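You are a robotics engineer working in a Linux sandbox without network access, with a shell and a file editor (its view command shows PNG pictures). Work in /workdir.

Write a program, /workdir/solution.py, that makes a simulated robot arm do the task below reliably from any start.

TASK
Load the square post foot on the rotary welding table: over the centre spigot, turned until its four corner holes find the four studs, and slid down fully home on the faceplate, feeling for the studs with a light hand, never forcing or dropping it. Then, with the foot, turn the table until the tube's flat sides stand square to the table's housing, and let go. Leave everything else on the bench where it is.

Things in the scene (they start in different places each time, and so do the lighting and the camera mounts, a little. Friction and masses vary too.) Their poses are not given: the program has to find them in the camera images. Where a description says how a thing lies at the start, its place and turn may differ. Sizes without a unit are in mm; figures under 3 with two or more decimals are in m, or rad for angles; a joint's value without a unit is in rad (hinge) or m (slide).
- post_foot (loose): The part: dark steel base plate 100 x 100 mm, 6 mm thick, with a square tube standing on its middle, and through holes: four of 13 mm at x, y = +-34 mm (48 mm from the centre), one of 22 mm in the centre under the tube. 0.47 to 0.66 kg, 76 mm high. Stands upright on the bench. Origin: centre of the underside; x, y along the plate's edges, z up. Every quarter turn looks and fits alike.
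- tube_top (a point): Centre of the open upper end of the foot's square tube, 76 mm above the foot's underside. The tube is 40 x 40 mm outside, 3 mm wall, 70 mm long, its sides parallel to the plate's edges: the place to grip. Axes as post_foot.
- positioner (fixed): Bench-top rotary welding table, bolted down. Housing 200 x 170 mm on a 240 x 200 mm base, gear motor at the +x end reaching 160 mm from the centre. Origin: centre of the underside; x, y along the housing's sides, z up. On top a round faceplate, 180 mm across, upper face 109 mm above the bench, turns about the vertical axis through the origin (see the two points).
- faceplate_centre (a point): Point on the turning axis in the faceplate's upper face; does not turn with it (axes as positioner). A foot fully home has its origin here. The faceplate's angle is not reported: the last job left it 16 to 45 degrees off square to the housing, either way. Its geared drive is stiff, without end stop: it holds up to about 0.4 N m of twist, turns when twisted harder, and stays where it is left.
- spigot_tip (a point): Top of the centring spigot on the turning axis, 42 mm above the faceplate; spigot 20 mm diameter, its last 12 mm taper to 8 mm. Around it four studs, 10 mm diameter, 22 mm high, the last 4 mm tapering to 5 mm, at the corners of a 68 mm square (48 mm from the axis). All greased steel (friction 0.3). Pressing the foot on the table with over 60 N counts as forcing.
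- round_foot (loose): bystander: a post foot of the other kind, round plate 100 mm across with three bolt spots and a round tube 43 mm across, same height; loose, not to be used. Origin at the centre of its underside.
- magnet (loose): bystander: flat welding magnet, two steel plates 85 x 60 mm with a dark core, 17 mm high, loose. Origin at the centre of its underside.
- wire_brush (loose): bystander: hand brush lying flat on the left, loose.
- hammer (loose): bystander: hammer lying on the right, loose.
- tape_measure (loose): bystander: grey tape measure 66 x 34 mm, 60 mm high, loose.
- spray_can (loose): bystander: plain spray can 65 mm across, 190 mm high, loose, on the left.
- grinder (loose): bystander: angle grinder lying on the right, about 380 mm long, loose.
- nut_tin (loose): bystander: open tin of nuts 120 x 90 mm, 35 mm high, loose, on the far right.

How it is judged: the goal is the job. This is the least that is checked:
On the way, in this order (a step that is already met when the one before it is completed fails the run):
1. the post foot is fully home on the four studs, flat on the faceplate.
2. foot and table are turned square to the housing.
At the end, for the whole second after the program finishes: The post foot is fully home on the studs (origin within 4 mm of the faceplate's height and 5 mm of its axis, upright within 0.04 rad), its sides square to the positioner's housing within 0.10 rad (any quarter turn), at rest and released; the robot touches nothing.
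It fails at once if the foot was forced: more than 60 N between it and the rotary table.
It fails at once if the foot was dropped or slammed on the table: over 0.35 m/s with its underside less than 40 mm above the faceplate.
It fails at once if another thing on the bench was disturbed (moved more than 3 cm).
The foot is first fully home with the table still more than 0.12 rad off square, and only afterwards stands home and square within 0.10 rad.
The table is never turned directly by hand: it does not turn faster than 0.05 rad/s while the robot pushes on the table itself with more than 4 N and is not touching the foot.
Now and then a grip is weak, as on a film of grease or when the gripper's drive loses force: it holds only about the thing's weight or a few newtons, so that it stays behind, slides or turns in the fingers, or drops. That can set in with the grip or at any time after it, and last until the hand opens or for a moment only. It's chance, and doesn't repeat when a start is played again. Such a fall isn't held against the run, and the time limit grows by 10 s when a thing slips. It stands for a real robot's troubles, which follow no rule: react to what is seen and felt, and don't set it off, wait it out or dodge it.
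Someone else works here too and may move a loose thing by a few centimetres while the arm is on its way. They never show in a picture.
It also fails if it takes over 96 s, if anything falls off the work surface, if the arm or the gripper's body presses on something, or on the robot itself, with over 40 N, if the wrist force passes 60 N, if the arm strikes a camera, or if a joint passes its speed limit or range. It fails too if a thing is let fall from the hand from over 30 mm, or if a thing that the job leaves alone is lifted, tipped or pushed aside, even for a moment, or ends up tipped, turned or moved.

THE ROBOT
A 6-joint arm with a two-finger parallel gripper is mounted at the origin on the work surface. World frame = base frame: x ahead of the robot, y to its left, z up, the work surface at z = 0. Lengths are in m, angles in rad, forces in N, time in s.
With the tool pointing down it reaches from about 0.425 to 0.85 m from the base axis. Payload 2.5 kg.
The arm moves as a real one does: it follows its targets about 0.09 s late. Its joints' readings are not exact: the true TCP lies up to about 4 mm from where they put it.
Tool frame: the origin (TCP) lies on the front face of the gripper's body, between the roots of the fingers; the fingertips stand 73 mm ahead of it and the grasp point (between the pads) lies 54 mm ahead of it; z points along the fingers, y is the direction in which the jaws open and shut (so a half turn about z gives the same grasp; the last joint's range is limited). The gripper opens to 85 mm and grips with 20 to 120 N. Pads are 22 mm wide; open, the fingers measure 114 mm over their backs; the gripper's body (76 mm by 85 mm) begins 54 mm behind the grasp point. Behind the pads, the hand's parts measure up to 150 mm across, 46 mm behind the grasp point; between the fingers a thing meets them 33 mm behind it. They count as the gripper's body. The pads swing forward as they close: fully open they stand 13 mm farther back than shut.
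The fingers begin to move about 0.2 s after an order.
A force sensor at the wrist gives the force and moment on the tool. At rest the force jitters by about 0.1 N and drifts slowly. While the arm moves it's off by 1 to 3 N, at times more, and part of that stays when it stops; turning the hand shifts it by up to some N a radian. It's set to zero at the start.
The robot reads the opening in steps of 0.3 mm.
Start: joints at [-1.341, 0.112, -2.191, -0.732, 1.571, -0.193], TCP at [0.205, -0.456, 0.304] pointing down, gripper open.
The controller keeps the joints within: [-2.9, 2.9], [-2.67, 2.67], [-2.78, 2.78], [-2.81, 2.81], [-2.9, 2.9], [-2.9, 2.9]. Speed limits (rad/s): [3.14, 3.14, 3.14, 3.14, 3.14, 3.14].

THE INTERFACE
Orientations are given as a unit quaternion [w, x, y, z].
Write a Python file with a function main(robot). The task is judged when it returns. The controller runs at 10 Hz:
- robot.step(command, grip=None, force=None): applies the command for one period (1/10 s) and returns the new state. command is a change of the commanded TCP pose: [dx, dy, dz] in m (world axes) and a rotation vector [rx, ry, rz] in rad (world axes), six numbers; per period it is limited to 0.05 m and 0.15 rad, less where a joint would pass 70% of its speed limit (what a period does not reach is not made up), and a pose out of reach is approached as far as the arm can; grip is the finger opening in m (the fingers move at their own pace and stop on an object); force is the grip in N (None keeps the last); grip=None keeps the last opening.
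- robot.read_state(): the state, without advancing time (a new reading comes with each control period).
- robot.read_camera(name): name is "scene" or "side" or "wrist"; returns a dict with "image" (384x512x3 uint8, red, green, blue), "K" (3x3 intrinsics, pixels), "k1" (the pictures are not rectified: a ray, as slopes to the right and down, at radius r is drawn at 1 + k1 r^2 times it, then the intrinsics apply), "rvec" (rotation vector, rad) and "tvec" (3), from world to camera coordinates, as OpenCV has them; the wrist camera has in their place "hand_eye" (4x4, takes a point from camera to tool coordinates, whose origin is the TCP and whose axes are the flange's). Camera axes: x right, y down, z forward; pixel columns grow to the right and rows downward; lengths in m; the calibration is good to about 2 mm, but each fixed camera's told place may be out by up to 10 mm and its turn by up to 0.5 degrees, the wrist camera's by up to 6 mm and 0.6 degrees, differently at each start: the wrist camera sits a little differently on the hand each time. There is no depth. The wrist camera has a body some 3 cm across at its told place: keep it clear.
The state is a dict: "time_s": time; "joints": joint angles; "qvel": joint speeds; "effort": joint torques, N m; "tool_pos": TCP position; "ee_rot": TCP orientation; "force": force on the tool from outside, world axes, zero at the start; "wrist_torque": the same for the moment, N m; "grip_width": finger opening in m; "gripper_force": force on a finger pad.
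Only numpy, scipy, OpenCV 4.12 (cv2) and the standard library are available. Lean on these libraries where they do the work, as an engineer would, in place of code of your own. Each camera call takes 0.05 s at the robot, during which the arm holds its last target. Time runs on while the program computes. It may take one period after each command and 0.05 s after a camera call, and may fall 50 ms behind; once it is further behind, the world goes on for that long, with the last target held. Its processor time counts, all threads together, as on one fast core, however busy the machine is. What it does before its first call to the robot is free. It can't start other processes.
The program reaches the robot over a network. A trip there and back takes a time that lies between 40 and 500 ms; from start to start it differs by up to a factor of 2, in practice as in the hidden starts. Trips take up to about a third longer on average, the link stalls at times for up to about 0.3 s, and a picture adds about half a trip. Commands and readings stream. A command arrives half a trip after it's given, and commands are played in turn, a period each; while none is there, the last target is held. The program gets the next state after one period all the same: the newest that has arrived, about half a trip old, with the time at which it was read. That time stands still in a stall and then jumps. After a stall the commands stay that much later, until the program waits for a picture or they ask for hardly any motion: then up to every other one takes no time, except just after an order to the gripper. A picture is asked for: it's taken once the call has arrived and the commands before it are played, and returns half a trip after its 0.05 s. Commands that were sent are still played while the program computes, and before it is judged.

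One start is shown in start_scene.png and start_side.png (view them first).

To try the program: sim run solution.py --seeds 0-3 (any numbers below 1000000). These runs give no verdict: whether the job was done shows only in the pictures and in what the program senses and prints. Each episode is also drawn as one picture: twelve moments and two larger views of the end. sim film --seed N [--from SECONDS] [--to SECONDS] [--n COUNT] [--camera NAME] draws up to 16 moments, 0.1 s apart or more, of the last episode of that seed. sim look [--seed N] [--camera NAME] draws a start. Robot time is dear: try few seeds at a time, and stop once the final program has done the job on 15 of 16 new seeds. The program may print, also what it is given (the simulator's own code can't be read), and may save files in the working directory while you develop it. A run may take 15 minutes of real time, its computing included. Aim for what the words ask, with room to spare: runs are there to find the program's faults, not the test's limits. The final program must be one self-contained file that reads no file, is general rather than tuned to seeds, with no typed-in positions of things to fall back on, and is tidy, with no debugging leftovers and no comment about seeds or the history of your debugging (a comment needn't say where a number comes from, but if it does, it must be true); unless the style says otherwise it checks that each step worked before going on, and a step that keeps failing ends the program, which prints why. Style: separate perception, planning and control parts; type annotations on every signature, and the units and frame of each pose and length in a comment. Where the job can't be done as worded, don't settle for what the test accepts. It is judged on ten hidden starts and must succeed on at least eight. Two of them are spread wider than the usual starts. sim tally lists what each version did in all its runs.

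View /workdir/start_scene.png

View /workdir/start_side.png

```bash
cd /workdir; ls -la; sim --help; sim run --help; sim look --help; sim film --help; nproc; python3 -V
```

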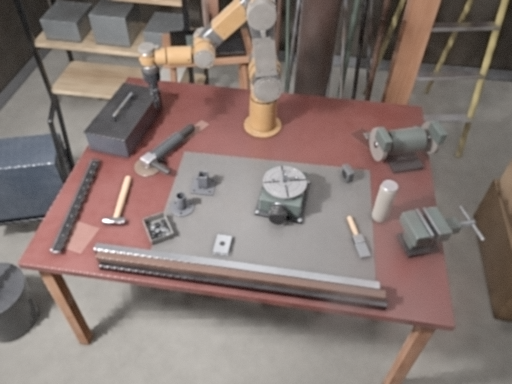

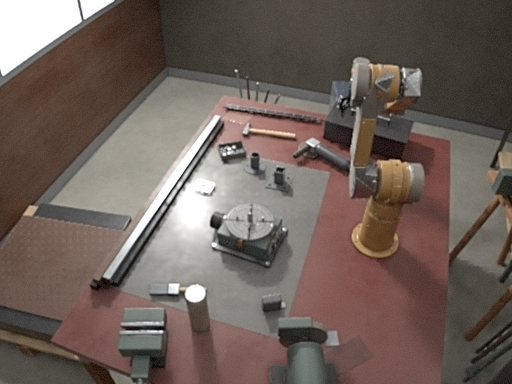

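```text
total 556
drwxr-xr-x  3 agent agent   4096 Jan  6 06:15 .
drwxr-xr-x 23 root  root    4096 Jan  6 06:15 ..
drwxr-xr-x  2 agent agent   4096 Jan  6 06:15 pics
-rw-r--r--  1 agent agent 259788 Jan  1  1970 start_scene.png
-rw-r--r--  1 agent agent 292826 Jan  1  1970 start_side.png
usage: sim [-h] {run,look,film,tally} ...

positional arguments:
  {run,look,film,tally}

options:
  -h, --help            show this help message and exit
usage: sim run [-h] [--seeds SEEDS] [--film] program

positional arguments:
  program

options:
  -h, --help     show this help message and exit
  --seeds SEEDS
  --film
usage: sim look [-h] [--seed SEED] [--camera CAMERA]

options:
  -h, --help       show this help message and exit
  --seed SEED
  --camera CAMERA
usage: sim film [-h] [--seed SEED] [--from START] [--to STOP] [--n N]
                [--camera CAMERA]

options:
  -h, --help       show this help message and exit
  --seed SEED
  --from START
  --to STOP
  --n N
  --camera CAMERA
4
Python 3.13.15
```

```bash
cd /workdir; cat > probe.py <<'E'
import numpy as np, cv2, pickle
def main(robot):
    s=robot.read_state(); print(s)
    for n in ("scene","side","wrist"):
        c=robot.read_camera(n); print(n,{k:v for k,v in c.items() if k!='image'})
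        print(robot.read_state()['time_s'])
E
sim run probe.py --seeds 0; for s in 1 2 3 4 5 6; do sim look --seed $s --camera scene; done; sim look --seed 0 --camera wrist; ls pics
```

```text
seed 0: ran (2.22 s)
  peaks (forces smoothed over 0.04 s; joint_speed as a share of its limit): {'wrist_N': 0.04, 'joint_speed': 0.0}
  printed:
    {'time_s': 0.0, 'joints': array([-1.34151049,  0.11152344, -2.19807463, -0.72720232,  1.57079757,
           -0.1925045 ]), 'qvel': array([ 8.94921713e-04, -7.70136737e-04, -1.39451047e-03, -1.32692301e-03,
           -8.97991113e-04,  7.64280875e-06]), 'effort': array([ 2.27292592e-02, -3.02386219e+01,  1.97228489e+01, -5.80852986e+00,
           -2.15215524e-03,  1.08428986e-02]), 'tool_pos': array([ 0.20394736, -0.45295974,  0.29969386]), 'ee_rot': array([-0.00402533,  0.83944837, -0.54340851, -0.00417528]), 'force': array([0., 0., 0.]), 'wrist_torque': array([-7.12216829e-05, -1.00211183e-03,  6.06187869e-04]), 'gripper_force': 0.0, 'grip_width': 0.08528}
    scene {'K': array([[469.79000192,   0.        , 250.34173306],
           [  0.        , 469.79000192, 184.49858463],
           [  0.        ,   0.        ,   1.        ]]), 'k1': 0.030624829191378038, 'rvec': array([ 1.64625716,  1.9339169 , -0.75885394]), 'tvec': array([ 0.05496667, -0.27652015,  2.34544255])}
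    0.2
    side {'K': array([[441.37310028,   0.        , 251.6887897 ],
           [  0.        , 441.37310028, 191.14134597],
           [  0.        ,   0.        ,   1.        ]]), 'k1': -0.16812577021835717, 'rvec': array([ 0.47440658, -2.74355106,  1.1825538 ]), 'tvec': array([0.47562413, 0.19259807, 1.68892475])}
    0.5417
    wrist {'K': array([[397.49283142,   0.        , 253.77171246],
           [  0.        , 397.49283142, 194.05786896],
           [  0.        ,   0.        ,   1.        ]]), 'k1': -0.09543625049342451, 'hand_eye': array([[-1.00508969e-03, -9.54780828e-01, -2.97308862e-01,
             7.54754813e-02],
           [ 9.99999412e-01, -8.38341934e-04, -6.88362565e-04,
             2.12811126e-02],
           [ 4.07988894e-04, -2.97309379e-01,  9.54781109e-01,
            -7.00109469e-02],
           [ 0.00000000e+00,  0.00000000e+00,  0.00000000e+00,
             1.00000000e+00]])}
    0.8417
1 run
picture: /workdir/pics/look_1.png
picture: /workdir/pics/look_2.png
picture: /workdir/pics/look_3.png
picture: /workdir/pics/look_4.png
picture: /workdir/pics/look_5.png
picture: /workdir/pics/look_6.png
picture: /workdir/pics/look_7.png
look_1.png
look_2.png
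look_3.png
look_4.png
look_5.png
look_6.png
look_7.png
```

```bash
cd /workdir; python3 -c "
import cv2,numpy as np
im=[cv2.imread(f'pics/look_{i}.png') for i in range(1,7)]
print(im[0].shape)
cv2.imwrite('m.png',np.vstack([np.hstack(im[:3]),np.hstack(im[3:])]))"
```

View /workdir/m.png

View /workdir/pics/look_7.png

```text
(384, 512, 3)
```

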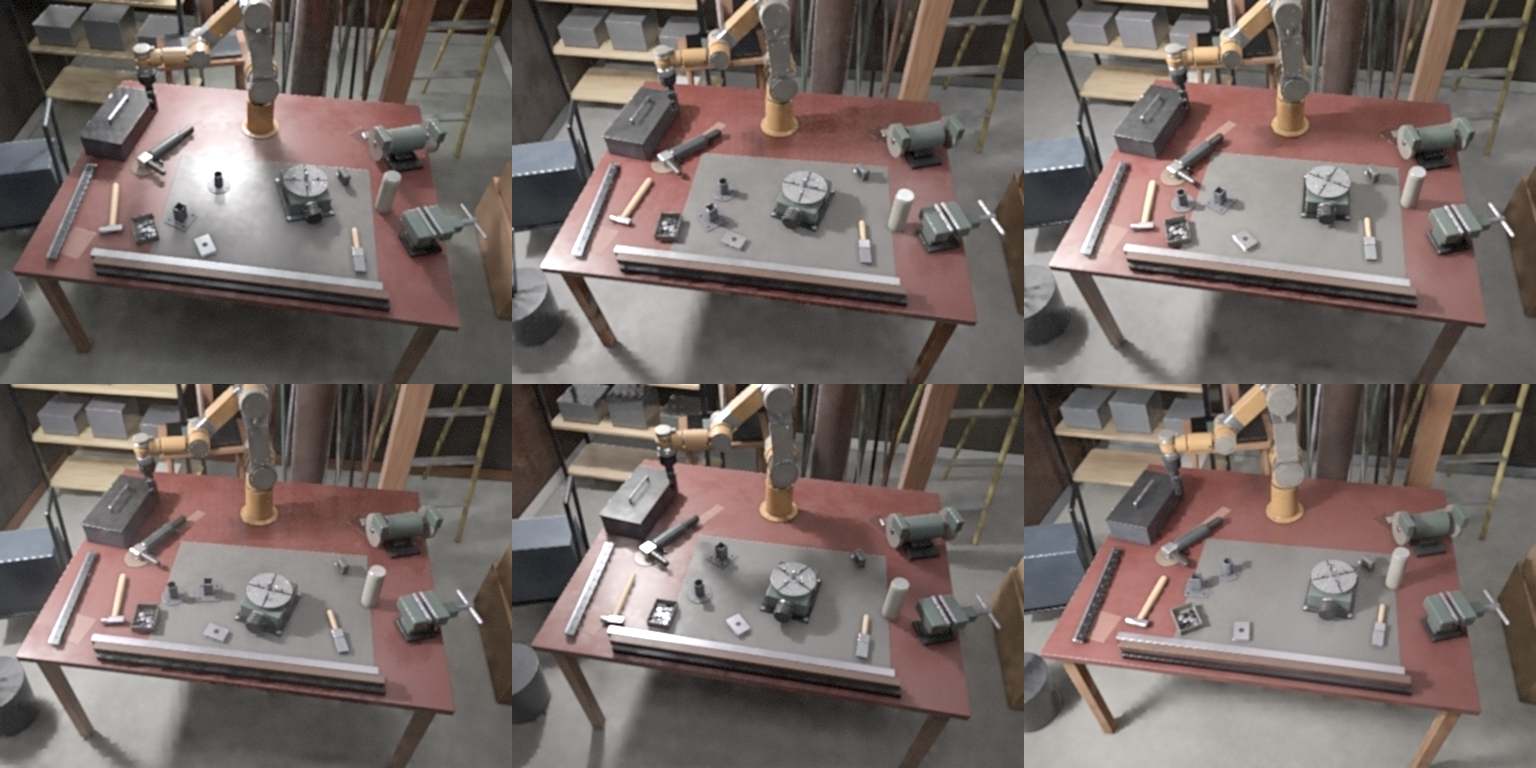

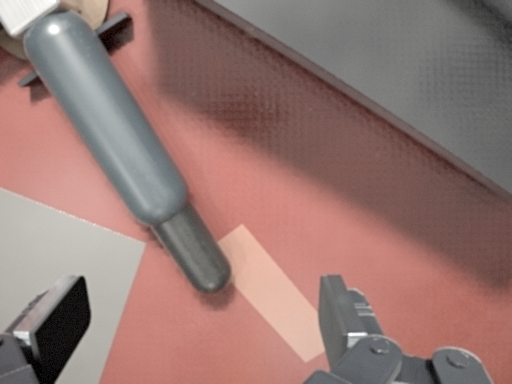

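```bash
cd /workdir; mkdir -p data; cat > probe.py <<'E'
import numpy as np, cv2, pickle, time
from scipy.spatial.transform import Rotation as R
def rot(s): return R.from_quat(np.roll(s['ee_rot'],-1))
def down(yaw,tilt=0): return R.from_euler('z',yaw)*R.from_euler('x',np.pi)*R.from_euler('y',tilt)
def main(robot):
    s=robot.read_state(); P=s['tool_pos'].copy(); Q=rot(s); out=[]
    def go(p,q):
        nonlocal P,Q
        d=np.array(p)-P; w=(q*Q.inv()).as_rotvec()
        n=int(max(np.linalg.norm(d)/.025,np.linalg.norm(w)/.08,4))+1
        u=np.diff((1-np.cos(np.linspace(0,np.pi,n+1)))/2)
        for k in u: robot.step(np.r_[d*k,w*k])
        P=np.array(p);Q=q
        for i in range(3): s=robot.step(np.zeros(6))
        c=robot.read_camera('wrist'); s=robot.read_state(); out.append((c,s))
        print(round(s['time_s'],2),np.round((s['tool_pos']-P)*1e3,1),np.round((rot(s)*Q.inv()).as_rotvec(),4),s['force'].round(1),s['joints'].round(2))
    fx=[robot.read_camera(n) for n in('scene','side')]
    for az in (-.7,-.35,0,.35):
        go([.58*np.cos(az),.58*np.sin(az),.42],down(az))
    pickle.dump((fx,out),open('data/sv_%d.pkl'%int(abs(fx[0]['tvec'][0])*1e6),'wb'))
E
sim run probe.py --seeds 1-3; ls data; python3 -c "
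import cv2,numpy as np,pickle,glob
rows=[np.hstack([c['image'][...,::-1] for c,s in pickle.load(open(f,'rb'))[1]][::-1]) for f in glob.glob('data/sv*')]
cv2.imwrite('m.png',np.vstack(rows))"
```

View /workdir/m.png

```text
seed 1: ran (7.93 s)
  peaks (forces smoothed over 0.04 s; joint_speed as a share of its limit): {'wrist_N': 2.6, 'joint_speed': 0.22}
  printed:
    2.19 [ 0.7 -2.8  4. ] [-0.0083 -0.007   0.0002] [ 0.2  0.5 -0. ] [-0.87  0.16 -1.69 -0.29  1.57 -0.17]
    3.68 [ 0.7 -3.3  4.3] [-0.0062 -0.0101  0.0001] [ 0.4  0.6 -0. ] [-0.52  0.16 -1.69 -0.29  1.57 -0.17]
    5.13 [ 0.7 -3.1  4.3] [-0.0023 -0.0114  0.0003] [0.6 1.1 0.2] [-0.17  0.15 -1.69 -0.29  1.57 -0.17]
    6.58 [ 0.6 -3.2  4.3] [ 0.0018 -0.0116  0.0002] [-0.   1.5  0.1] [ 0.18  0.15 -1.7  -0.29  1.57 -0.17]
seed 2: ran (8.11 s)
  peaks (forces smoothed over 0.04 s; joint_speed as a share of its limit): {'wrist_N': 2.27, 'joint_speed': 0.22}
  printed:
    2.27 [ 0.7 -2.7  3.9] [-0.0082 -0.007   0.0002] [-0.1  0.   0. ] [-0.87  0.16 -1.69 -0.29  1.57 -0.17]
    3.77 [ 0.7 -3.1  4.3] [-0.0062 -0.0101  0.0004] [-0.2  0.   0.1] [-0.52  0.16 -1.69 -0.29  1.57 -0.17]
    5.27 [ 0.7 -3.4  4.3] [-0.0024 -0.0114 -0.0003] [ 0.  -0.1 -0. ] [-0.17  0.15 -1.69 -0.29  1.57 -0.17]
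    6.74 [ 0.6 -3.1  4.3] [ 0.0018 -0.0117  0.0003] [-0.1  0.2  0. ] [ 0.18  0.15 -1.7  -0.29  1.57 -0.17]
seed 3: ran (8.22 s)
  peaks (forces smoothed over 0.04 s; joint_speed as a share of its limit): {'wrist_N': 1.71, 'joint_speed': 0.22}
  printed:
    2.3 [ 0.7 -2.8  4. ] [-0.0083 -0.007   0.0002] [-0.2 -0.1 -0.4] [-0.87  0.16 -1.69 -0.29  1.57 -0.17]
    3.82 [ 0.7 -3.3  4.3] [-0.0063 -0.0101  0.0002] [-0.2 -0.2 -0.1] [-0.52  0.16 -1.69 -0.29  1.57 -0.17]
    5.32 [ 0.7 -3.3  4.3] [-0.0024 -0.0114  0.    ] [-0.4 -0.3 -0.3] [-0.17  0.15 -1.69 -0.29  1.57 -0.17]
    6.84 [ 0.7 -3.2  4.3] [ 0.0021 -0.0116  0.    ] [-0.4 -0.2 -0.2] [ 0.18  0.15 -1.7  -0.29  1.57 -0.17]
seed 1 drawn, picture: /workdir/pics/film_4_1.png
seed 2 drawn, picture: /workdir/pics/film_4_2.png
seed 3 drawn, picture: /workdir/pics/film_4_3.png
3 run
sv_44328.pkl
sv_69319.pkl
sv_83646.pkl
```

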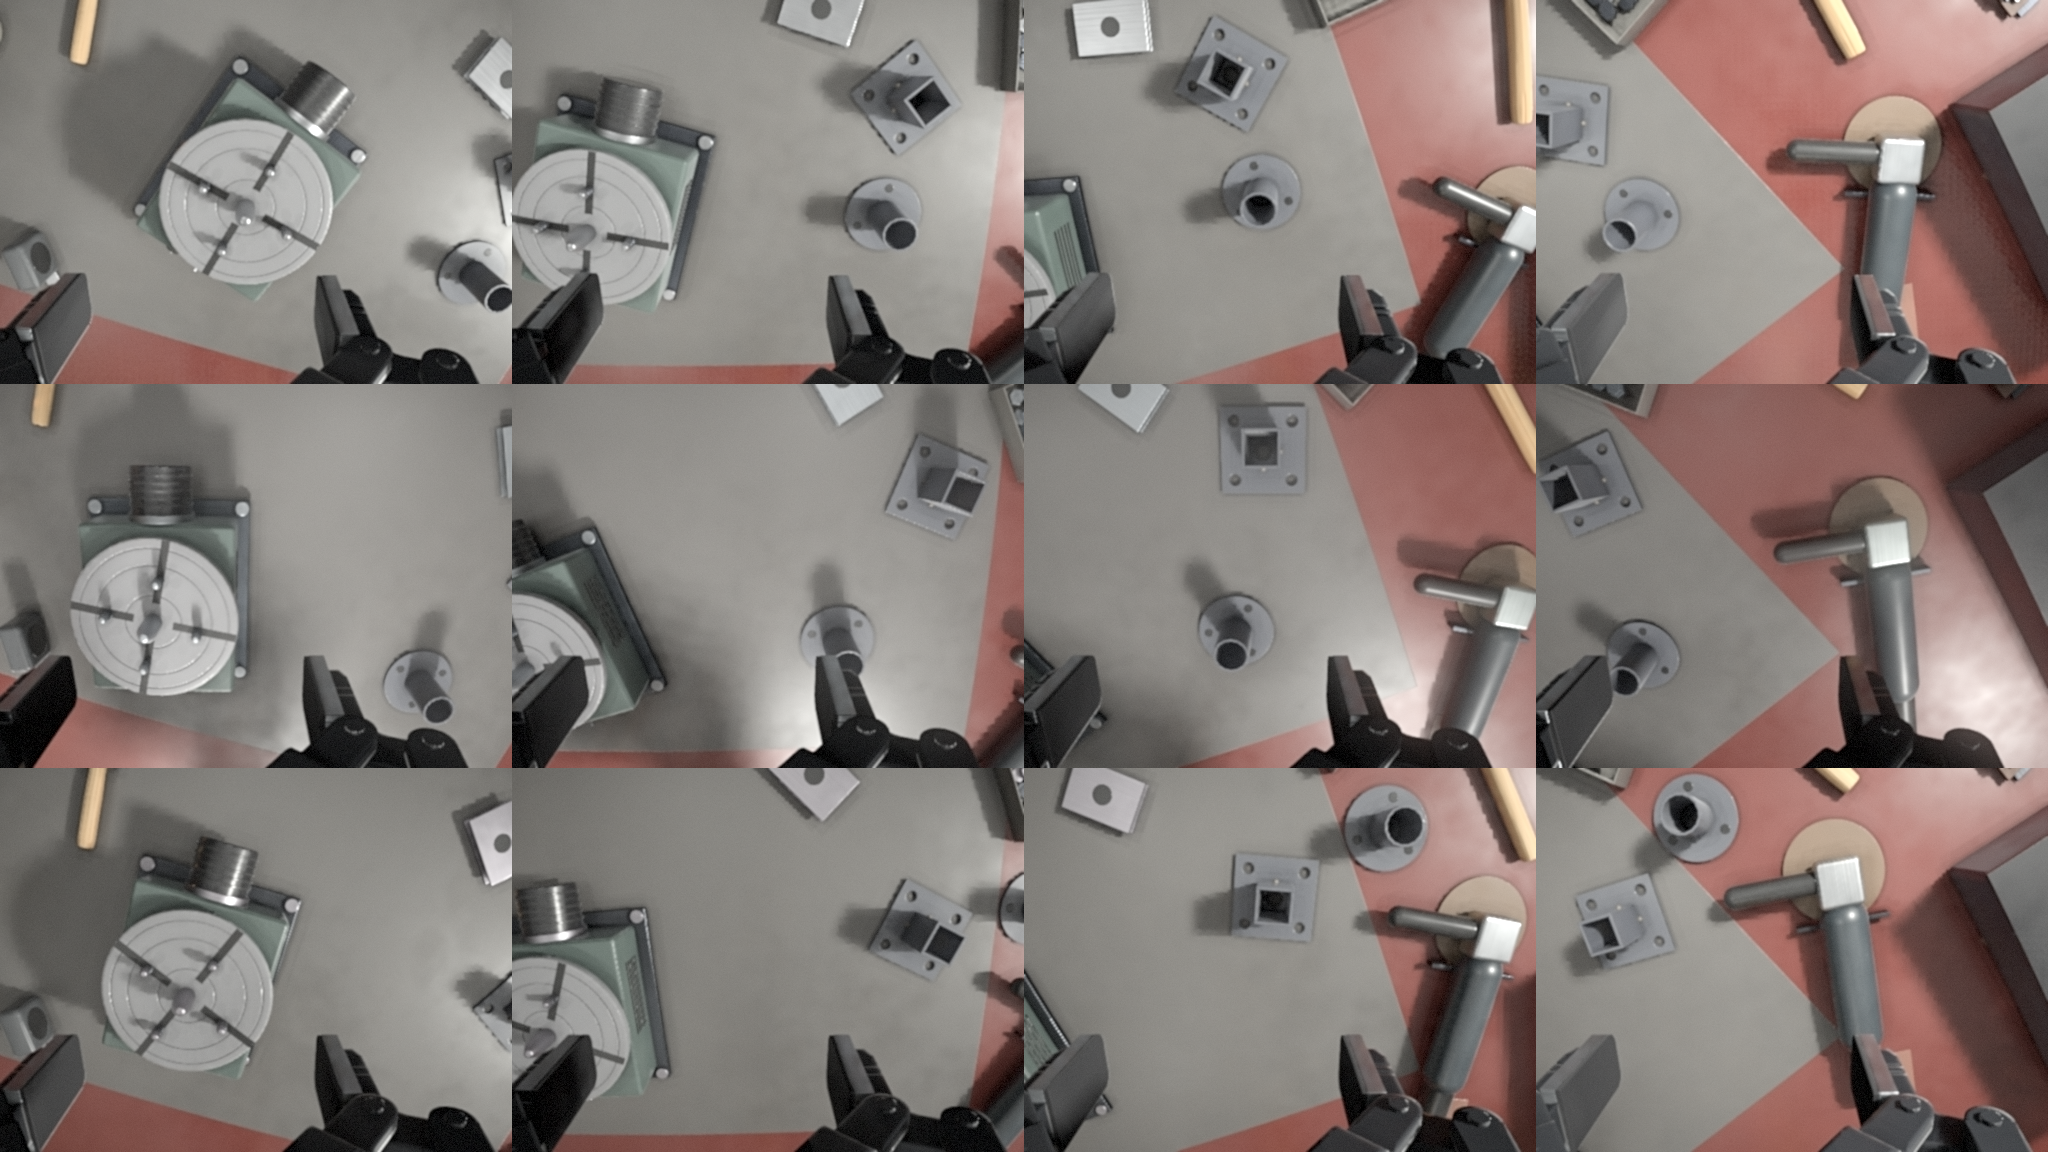

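```bash
cd /workdir; cat > p0.py <<'E'
import numpy as np, cv2, pickle, time
from scipy.spatial.transform import Rotation as R
def rot(s): return R.from_quat(np.roll(s['ee_rot'],-1))
def T(s):
    M=np.eye(4);M[:3,:3]=rot(s).as_matrix();M[:3,3]=s['tool_pos'];return M
def proj(c,s,P):
    W=np.linalg.inv(T(s)@c['hand_eye']); q=P@W[:3,:3].T+W[:3,3]; u=q[...,:2]/q[...,2:]
    u=u*(1+c['k1']*(u**2).sum(-1,keepdims=True)); return u*c['K'][0,0]+c['K'][:2,2]
def rect(c,s,z,cx,cy,half,res):
    a=np.arange(-half,half+1e-9,res); X,Y=np.meshgrid(cx+a,cy+a)
    uv=proj(c,s,np.stack([X,Y,X*0+z],-1)).astype('f4')
    return cv2.remap(c['image'],uv,None,cv2.INTER_CUBIC,borderMode=cv2.BORDER_REPLICATE)
def field(im):
    g=cv2.GaussianBlur(np.log(im.astype('f4')+20),(0,0),.8)
    gx=cv2.Sobel(g,-1,1,0)/8;gy=cv2.Sobel(g,-1,0,1)/8
    z=((gx+1j*gy)**2).mean(-1); z=z/(abs(z)+.015**2)
    return np.dstack([z.real,z.imag]).astype('f4')
def circ(r,cx=0,cy=0):
    a=np.linspace(0,2*np.pi,max(12,int(r*2*np.pi/.002)),endpoint=False); e=np.exp(1j*a); return cx+1j*cy+r*e,e
def sq(h):
    t=np.arange(-h+.002,h-.001,.002); p=np.concatenate([(h+1j*t)*1j**k for k in range(4)]); return p,np.repeat(1j**np.arange(4),len(t))
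def cat(*a): return np.concatenate([x[0] for x in a]),np.concatenate([x[1] for x in a])
FOOT=[(.006,cat(sq(.05),*[circ(.0065,a*.034,b*.034) for a in(1,-1) for b in (1,-1)])),(.076,sq(.0185))]
PLATE=[(.109,circ(.09))]
def search(c,s,model,angles,res=.002,half=.36):
    cam=(T(s)@c['hand_eye']); cx,cy=(cam[:3,3]-cam[:3,2]*cam[2,3]/cam[2,2])[:2]
    F=[field(rect(c,s,z,cx,cy,half,res)) for z,_ in model]; N=sum(len(m[0]) for _,m in model); best=(-1,)
    for a in angles:
        S=0
        for f,(z,(p,n)) in zip(F,model):
            p=p*np.exp(1j*a)/res; n2=(n*np.exp(1j*a))**2; h=int(abs(p).max())+1
            k=np.zeros((2*h+1,2*h+1),complex); np.add.at(k,(np.rint(p.imag).astype(int)+h,np.rint(p.real).astype(int)+h),n2)
            S=S+cv2.filter2D(f[...,0],-1,k.real)+cv2.filter2D(f[...,1],-1,k.imag)
        _,v,_,l=cv2.minMaxLoc(S/N)
        if v>best[0]: best=(v,cx-half+l[0]*res,cy-half+l[1]*res,a)
    return best
E
cat > t0.py <<'E'
from p0 import *
import glob
for f in glob.glob('data/sv*'):
    for c,s in pickle.load(open(f,'rb'))[1]:
        t=time.process_time();a=search(c,s,FOOT,np.radians(np.arange(0,90,5)));b=search(c,s,PLATE,[0]);print(np.round(a,3),np.round(b,3),time.process_time()-t)
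    print()
E
python3 t0.py
```

```text
[ 0.481  0.63  -0.196  0.698] [ 0.346  0.228 -0.432  0.   ] 3.636184611
[ 0.659  0.629 -0.196  0.698] [ 0.342  0.505 -0.55   0.   ] 3.4505026830000007
[ 0.636  0.631 -0.199  0.698] [0.603 0.499 0.163 0.   ] 3.1977086870000004
[0.367 0.532 0.19  1.396] [0.859 0.498 0.164 0.   ] 3.5235146179999983

[ 0.672  0.626 -0.234  1.222] [ 0.354  0.174 -0.446  0.   ] 4.176934447000001
[ 0.743  0.625 -0.236  1.222] [ 0.434  0.345 -0.302  0.   ] 5.299177362000002
[ 0.713  0.623 -0.237  1.222] [0.377 0.461 0.335 0.   ] 3.9283927640000016
[0.369 0.43  0.322 0.087] [0.91  0.432 0.244 0.   ] 4.8622053800000025

[ 0.705  0.55  -0.22   1.134] [ 0.316  0.614 -0.438  0.   ] 3.975673571999998
[ 0.763  0.549 -0.222  1.134] [ 0.378  0.583 -0.554  0.   ] 4.048395276999997
[ 0.656  0.549 -0.223  1.134] [ 0.406  0.373 -0.375  0.   ] 4.454494945999997
[0.384 0.484 0.254 1.222] [0.868 0.458 0.216 0.   ] 3.1578654810000018
```

```bash
cd /workdir; cat >> p0.py <<'E'
cv2.setNumThreads(1)
from scipy import fft
NG=256;RES=.0025
def kern(model,angles):
    N=sum(len(m[0]) for _,m in model);out=np.zeros((len(angles),len(model),NG,NG),'c8')
    for i,a in enumerate(angles):
        for j,(z,(p,n)) in enumerate(model):
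            p=p*np.exp(1j*a)/RES
            np.add.at(out[i,j],(np.rint(p.imag).astype(int),np.rint(p.real).astype(int)),(n*np.exp(1j*a))**2/N)
    return model,angles,fft.fft2(out).conj()
KF=kern(FOOT,np.radians(np.arange(0,90,5)));KP=kern(PLATE,[0])
def search(c,s,kk):
    model,angles,K=kk; half=(NG-1)*RES/2
    cam=(T(s)@c['hand_eye']); cx,cy=(cam[:3,3]-cam[:3,2]*cam[2,3]/cam[2,2])[:2]
    F=np.array([fft.fft2(field(rect(c,s,z,cx,cy,half,RES)).view('c8')[...,0]) for z,_ in model])
    S=fft.ifft2((K*F).sum(1)).real; i,y,x=np.unravel_index(S.argmax(),S.shape)
    return S.max(),cx-half+x*RES,cy-half+y*RES,angles[i]
E
sed -i 's/FOOT,np.radians(np.arange(0,90,5)))/KF)/;s/PLATE,\[0\]/KP/' t0.py; python3 t0.py
cat p0.py > probe.py; cat >> probe.py <<'E'
def down(yaw,tilt=0): return R.from_euler('z',yaw)*R.from_euler('x',np.pi)*R.from_euler('y',tilt)
def main(robot):
    for i in range(5): s=robot.step(np.zeros(6))
    P=s['tool_pos'].copy(); Q=rot(s); out=[]
    def go(p,q,tag):
        nonlocal P,Q
        d=np.array(p)-P; w=(q*Q.inv()).as_rotvec()
        n=int(max(np.linalg.norm(d)/.025,np.linalg.norm(w)/.08,4))+1
        u=np.diff((1-np.cos(np.linspace(0,np.pi,n+1)))/2)
        for k in u: robot.step(np.r_[d*k,w*k])
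        P=np.array(p);Q=q
        for i in range(3): s=robot.step(np.zeros(6))
        c=robot.read_camera('wrist'); s=robot.read_state(); out.append((tag,c,s))
        print(tag,round(s['time_s'],2),np.round((s['tool_pos']-P)*1e3,1),np.round((rot(s)*Q.inv()).as_rotvec(),4),s['force'].round(1),s['joints'].round(2))
        return c,s
    fs=[];ps=[]
    for az in (-.5,-.05,.4):
        c,s=go([.56*np.cos(az),.56*np.sin(az),.52],down(az,.2),'sweep')
        fs.append(search(c,s,KF));ps.append(search(c,s,KP))
    f=max(fs);p=max(ps);print(np.round(fs,3),np.round(ps,3))
    az=np.arctan2(p[2],p[1])
    for y in (0,1.4,-1.4):
        go([p[1],p[2],.36],down(az+y),'table')
    go([p[1],p[2],.28],down(az),'table')
    az=np.arctan2(f[2],f[1]); y=az+(f[3]-az+np.pi/4)%(np.pi/2)-np.pi/4
    go([f[1],f[2],.28],down(y),'foot')
    go([f[1],f[2],.19],down(y),'foot')
    pickle.dump((f,p,out),open('data/cl_%d.pkl'%int(f[1]*1e4),'wb'))
E
sim run probe.py --seeds 4-6;python3 -c "
import cv2,numpy as np,pickle,glob
rows=[np.hstack([o[i][1]['image'][...,::-1] for i in (0,3,6,8)]) for o in [pickle.load(open(f,'rb'))[2] for f in glob.glob('data/cl*')]]
cv2.imwrite('m.png',np.vstack(rows))"
```

View /workdir/m.png

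```text
[ 0.422  0.63  -0.194  0.698] [ 0.485  0.055 -0.342  0.   ] 0.15341341700000033
[ 0.617  0.63  -0.196  0.698] [0.519 0.543 0.086 0.   ] 0.1191921210000002
[ 0.603  0.629 -0.199  0.698] [0.596 0.499 0.161 0.   ] 0.12006899300000029
[0.382 0.533 0.191 1.396] [0.85  0.5   0.164 0.   ] 0.12571128600000003

[ 0.615  0.625 -0.234  1.222] [ 0.452  0.063 -0.337  0.   ] 0.128386538
[ 0.663  0.625 -0.236  1.222] [ 0.439  0.348 -0.301  0.   ] 0.13031419399999988
[ 0.679  0.624 -0.239  1.222] [0.469 0.436 0.244 0.   ] 0.12153140800000006
[0.386 0.235 0.456 0.436] [0.913 0.433 0.244 0.   ] 0.12426918900000006

[ 0.666  0.55  -0.219  1.134] [ 0.351  0.685 -0.367  0.   ] 0.13273101700000023
[ 0.688  0.55  -0.221  1.134] [ 0.379  0.233 -0.066  0.   ] 0.12373746699999977
[ 0.618  0.549 -0.224  1.134] [0.465 0.389 0.281 0.   ] 0.11798728200000008
[0.4   0.485 0.254 1.222] [0.856 0.458 0.216 0.   ] 0.11335186799999963

seed 4: ran (20.55 s, 0.05 s of it while the program computed)
  peaks (forces smoothed over 0.04 s; joint_speed as a share of its limit): {'wrist_N': 2.39, 'joint_speed': 0.39}
  printed:
    sweep 2.73 [ 0.6 -3.   4. ] [-0.0069 -0.0087 -0.0003] [0.2 0.  0.1] [-0.69 -0.01 -1.69 -0.32  1.61 -0.18]
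    sweep 4.47 [ 0.6 -3.2  4.2] [-0.0031 -0.0109 -0.0002] [ 0.7 -0.2 -0.1] [-0.24 -0.01 -1.69 -0.32  1.61 -0.18]
    sweep 6.04 [ 0.7 -3.3  4.3] [ 0.0025 -0.0114 -0.0004] [ 1.  -0.2 -0.1] [ 0.21 -0.01 -1.7  -0.32  1.61 -0.18]
    [[ 0.732  0.546 -0.141  0.175]
     [ 0.738  0.549 -0.14   0.175]
     [ 0.376  0.657  0.135  1.396]] [[ 0.419  0.799 -0.374  0.   ]
     [ 0.865  0.586  0.118  0.   ]
     [ 0.847  0.587  0.122  0.   ]]
    table 7.52 [ 1.  -3.6  4.1] [ 0.0001 -0.0119 -0.0007] [ 0.6 -0.3 -0.2] [ 0.03  0.26 -1.77 -0.47  1.57 -0.17]
    table 9.9 [ 0.7 -3.2  4.6] [ 0.0112 -0.0027  0.0001] [ 1.1  0.3 -0. ] [ 0.03  0.26 -1.76 -0.46  1.58 -1.57]
    table 14.07 [ 0.8 -3.2  4.2] [-0.0113 -0.0021 -0.    ] [ 0.3  0.2 -0. ] [ 0.04  0.26 -1.76 -0.45  1.56  1.24]
    table 16.45 [ 0.8 -3.1  4.1] [-0.0002 -0.0114  0.0001] [ 0.5 -0.2  0.1] [ 0.03  0.39 -1.9  -0.73  1.57 -0.17]
    foot 18.11 [ 0.7 -3.3  4.3] [-0.0002 -0.012  -0.0002] [ 0.9 -0.   0.1] [-0.43  0.32 -2.01 -0.77  1.58 -0.6 ]
    foot 19.19 [ 1.  -3.3  4.3] [-0.0001 -0.0117  0.0001] [ 0.7 -0.3 -0.1] [-0.43  0.55 -2.09 -1.07  1.58 -0.6 ]
seed 5: ran (20.85 s, 0.1 s of it while the program computed)
  peaks (forces smoothed over 0.04 s; joint_speed as a share of its limit): {'wrist_N': 2.86, 'joint_speed': 0.47}
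  printed:
    sweep 2.77 [ 0.7 -3.   4. ] [-0.0069 -0.0087 -0.0003] [-0.4 -0.3 -0.1] [-0.69 -0.01 -1.69 -0.32  1.61 -0.18]
    sweep 4.46 [ 0.6 -3.1  4.1] [-0.0029 -0.0105 -0.0001] [-0.5 -0.4 -0.1] [-0.24 -0.01 -1.69 -0.32  1.61 -0.18]
    sweep 6.02 [ 0.6 -3.3  4.3] [ 0.0025 -0.0114 -0.0004] [-0.3 -0.9 -0.2] [ 0.21 -0.01 -1.7  -0.32  1.61 -0.18]
    [[ 0.618  0.376 -0.204  1.047]
     [ 0.351  0.596  0.178  1.047]
     [ 0.328  0.507  0.192  0.96 ]] [[ 0.454  0.236 -0.099  0.   ]
     [ 0.732  0.541  0.133  0.   ]
     [ 0.772  0.54   0.137  0.   ]]
    table 7.37 [ 1.  -3.2  4.3] [ 0.0009 -0.012  -0.    ] [-0.3 -0.6 -0.4] [ 0.07  0.15 -1.91 -0.5   1.57 -0.18]
    table 9.72 [ 0.6 -3.2  4.3] [ 0.0112 -0.0017  0.    ] [ 0.4 -1.  -0. ] [ 0.07  0.15 -1.9  -0.48  1.58 -1.58]
    table 13.9 [ 0.8 -3.2  4.2] [-0.0112 -0.0027 -0.    ] [ 0.2 -0.1 -0.2] [ 0.07  0.15 -1.9  -0.48  1.56  1.22]
    table 16.27 [ 0.8 -3.2  4.1] [ 0.0004 -0.0113  0.0001] [-0.2 -0.8  0. ] [ 0.07  0.3  -2.05 -0.78  1.57 -0.18]
    foot 18.43 [ 0.7 -3.2  4.4] [-0.0081 -0.0095 -0.0002] [-0.1 -0.4  0.1] [-0.73 -0.03 -2.44 -0.86  1.57 -0.2 ]
    foot 19.49 [ 1.1 -3.5  4.5] [-0.008  -0.0094 -0.0001] [-0.1 -0.3  0. ] [-0.73  0.35 -2.56 -1.36  1.57 -0.2 ]
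seed 6: ran (21.12 s, 0.06 s of it while the program computed)
  peaks (forces smoothed over 0.04 s; joint_speed as a share of its limit): {'wrist_N': 5.14, 'joint_speed': 0.39}
  printed:
    sweep 2.73 [ 0.4 -3.4  3.7] [-0.0066 -0.0082 -0.0012] [-0.3  0.1 -0.2] [-0.69 -0.01 -1.69 -0.32  1.61 -0.18]
    sweep 4.33 [ 0.6 -3.3  4.1] [-0.0032 -0.0106 -0.0003] [-0.9 -0.3  0. ] [-0.24 -0.01 -1.69 -0.32  1.61 -0.18]
    sweep 5.85 [ 0.6 -3.2  4.3] [ 0.0027 -0.0113 -0.0004] [-1.  -0.6  0. ] [ 0.21 -0.01 -1.7  -0.32  1.61 -0.18]
    [[ 0.714  0.553 -0.294  0.087]
     [ 0.717  0.554 -0.297  0.087]
     [ 0.412  0.755 -0.088  0.175]] [[ 0.414  0.206 -0.191  0.   ]
     [ 0.429  0.874 -0.185  0.   ]
     [ 0.866  0.495  0.262  0.   ]]
    table 7.05 [ 1.2 -3.3  4.6] [ 0.0037 -0.0121 -0.0004] [-1.2 -0.2  0. ] [ 0.31  0.16 -1.9  -0.5   1.57 -0.18]
    table 9.41 [ 0.7 -3.2  4.4] [0.0114 0.001  0.0001] [-0.4 -1.4  0. ] [ 0.31  0.16 -1.89 -0.48  1.58 -1.58]
    table 13.52 [ 0.8 -3.3  4.3] [-0.0101 -0.0053 -0.0002] [-0.1  0.1 -0. ] [ 0.31  0.16 -1.89 -0.48  1.56  1.23]
    table 15.88 [ 0.9 -3.1  4.4] [ 0.0032 -0.0115  0.0002] [-0.8 -0.2  0.2] [ 0.31  0.3  -2.04 -0.78  1.57 -0.18]
    foot 18.76 [ 0.7 -3.1  4.4] [-0.0014 -0.0118  0.0001] [-0.8  0.   0. ] [-0.65  0.46 -1.78 -0.68  1.58 -0.74]
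    foot 19.77 [ 1.2 -3.4  4.5] [-0.0016 -0.0121  0.0002] [-0.9 -0.3  0.2] [-0.65  0.65 -1.85 -0.94  1.58 -0.74]
seed 4 drawn, picture: /workdir/pics/film_7_4.png
seed 5 drawn, picture: /workdir/pics/film_7_5.png
seed 6 drawn, picture: /workdir/pics/film_7_6.png
3 run
```

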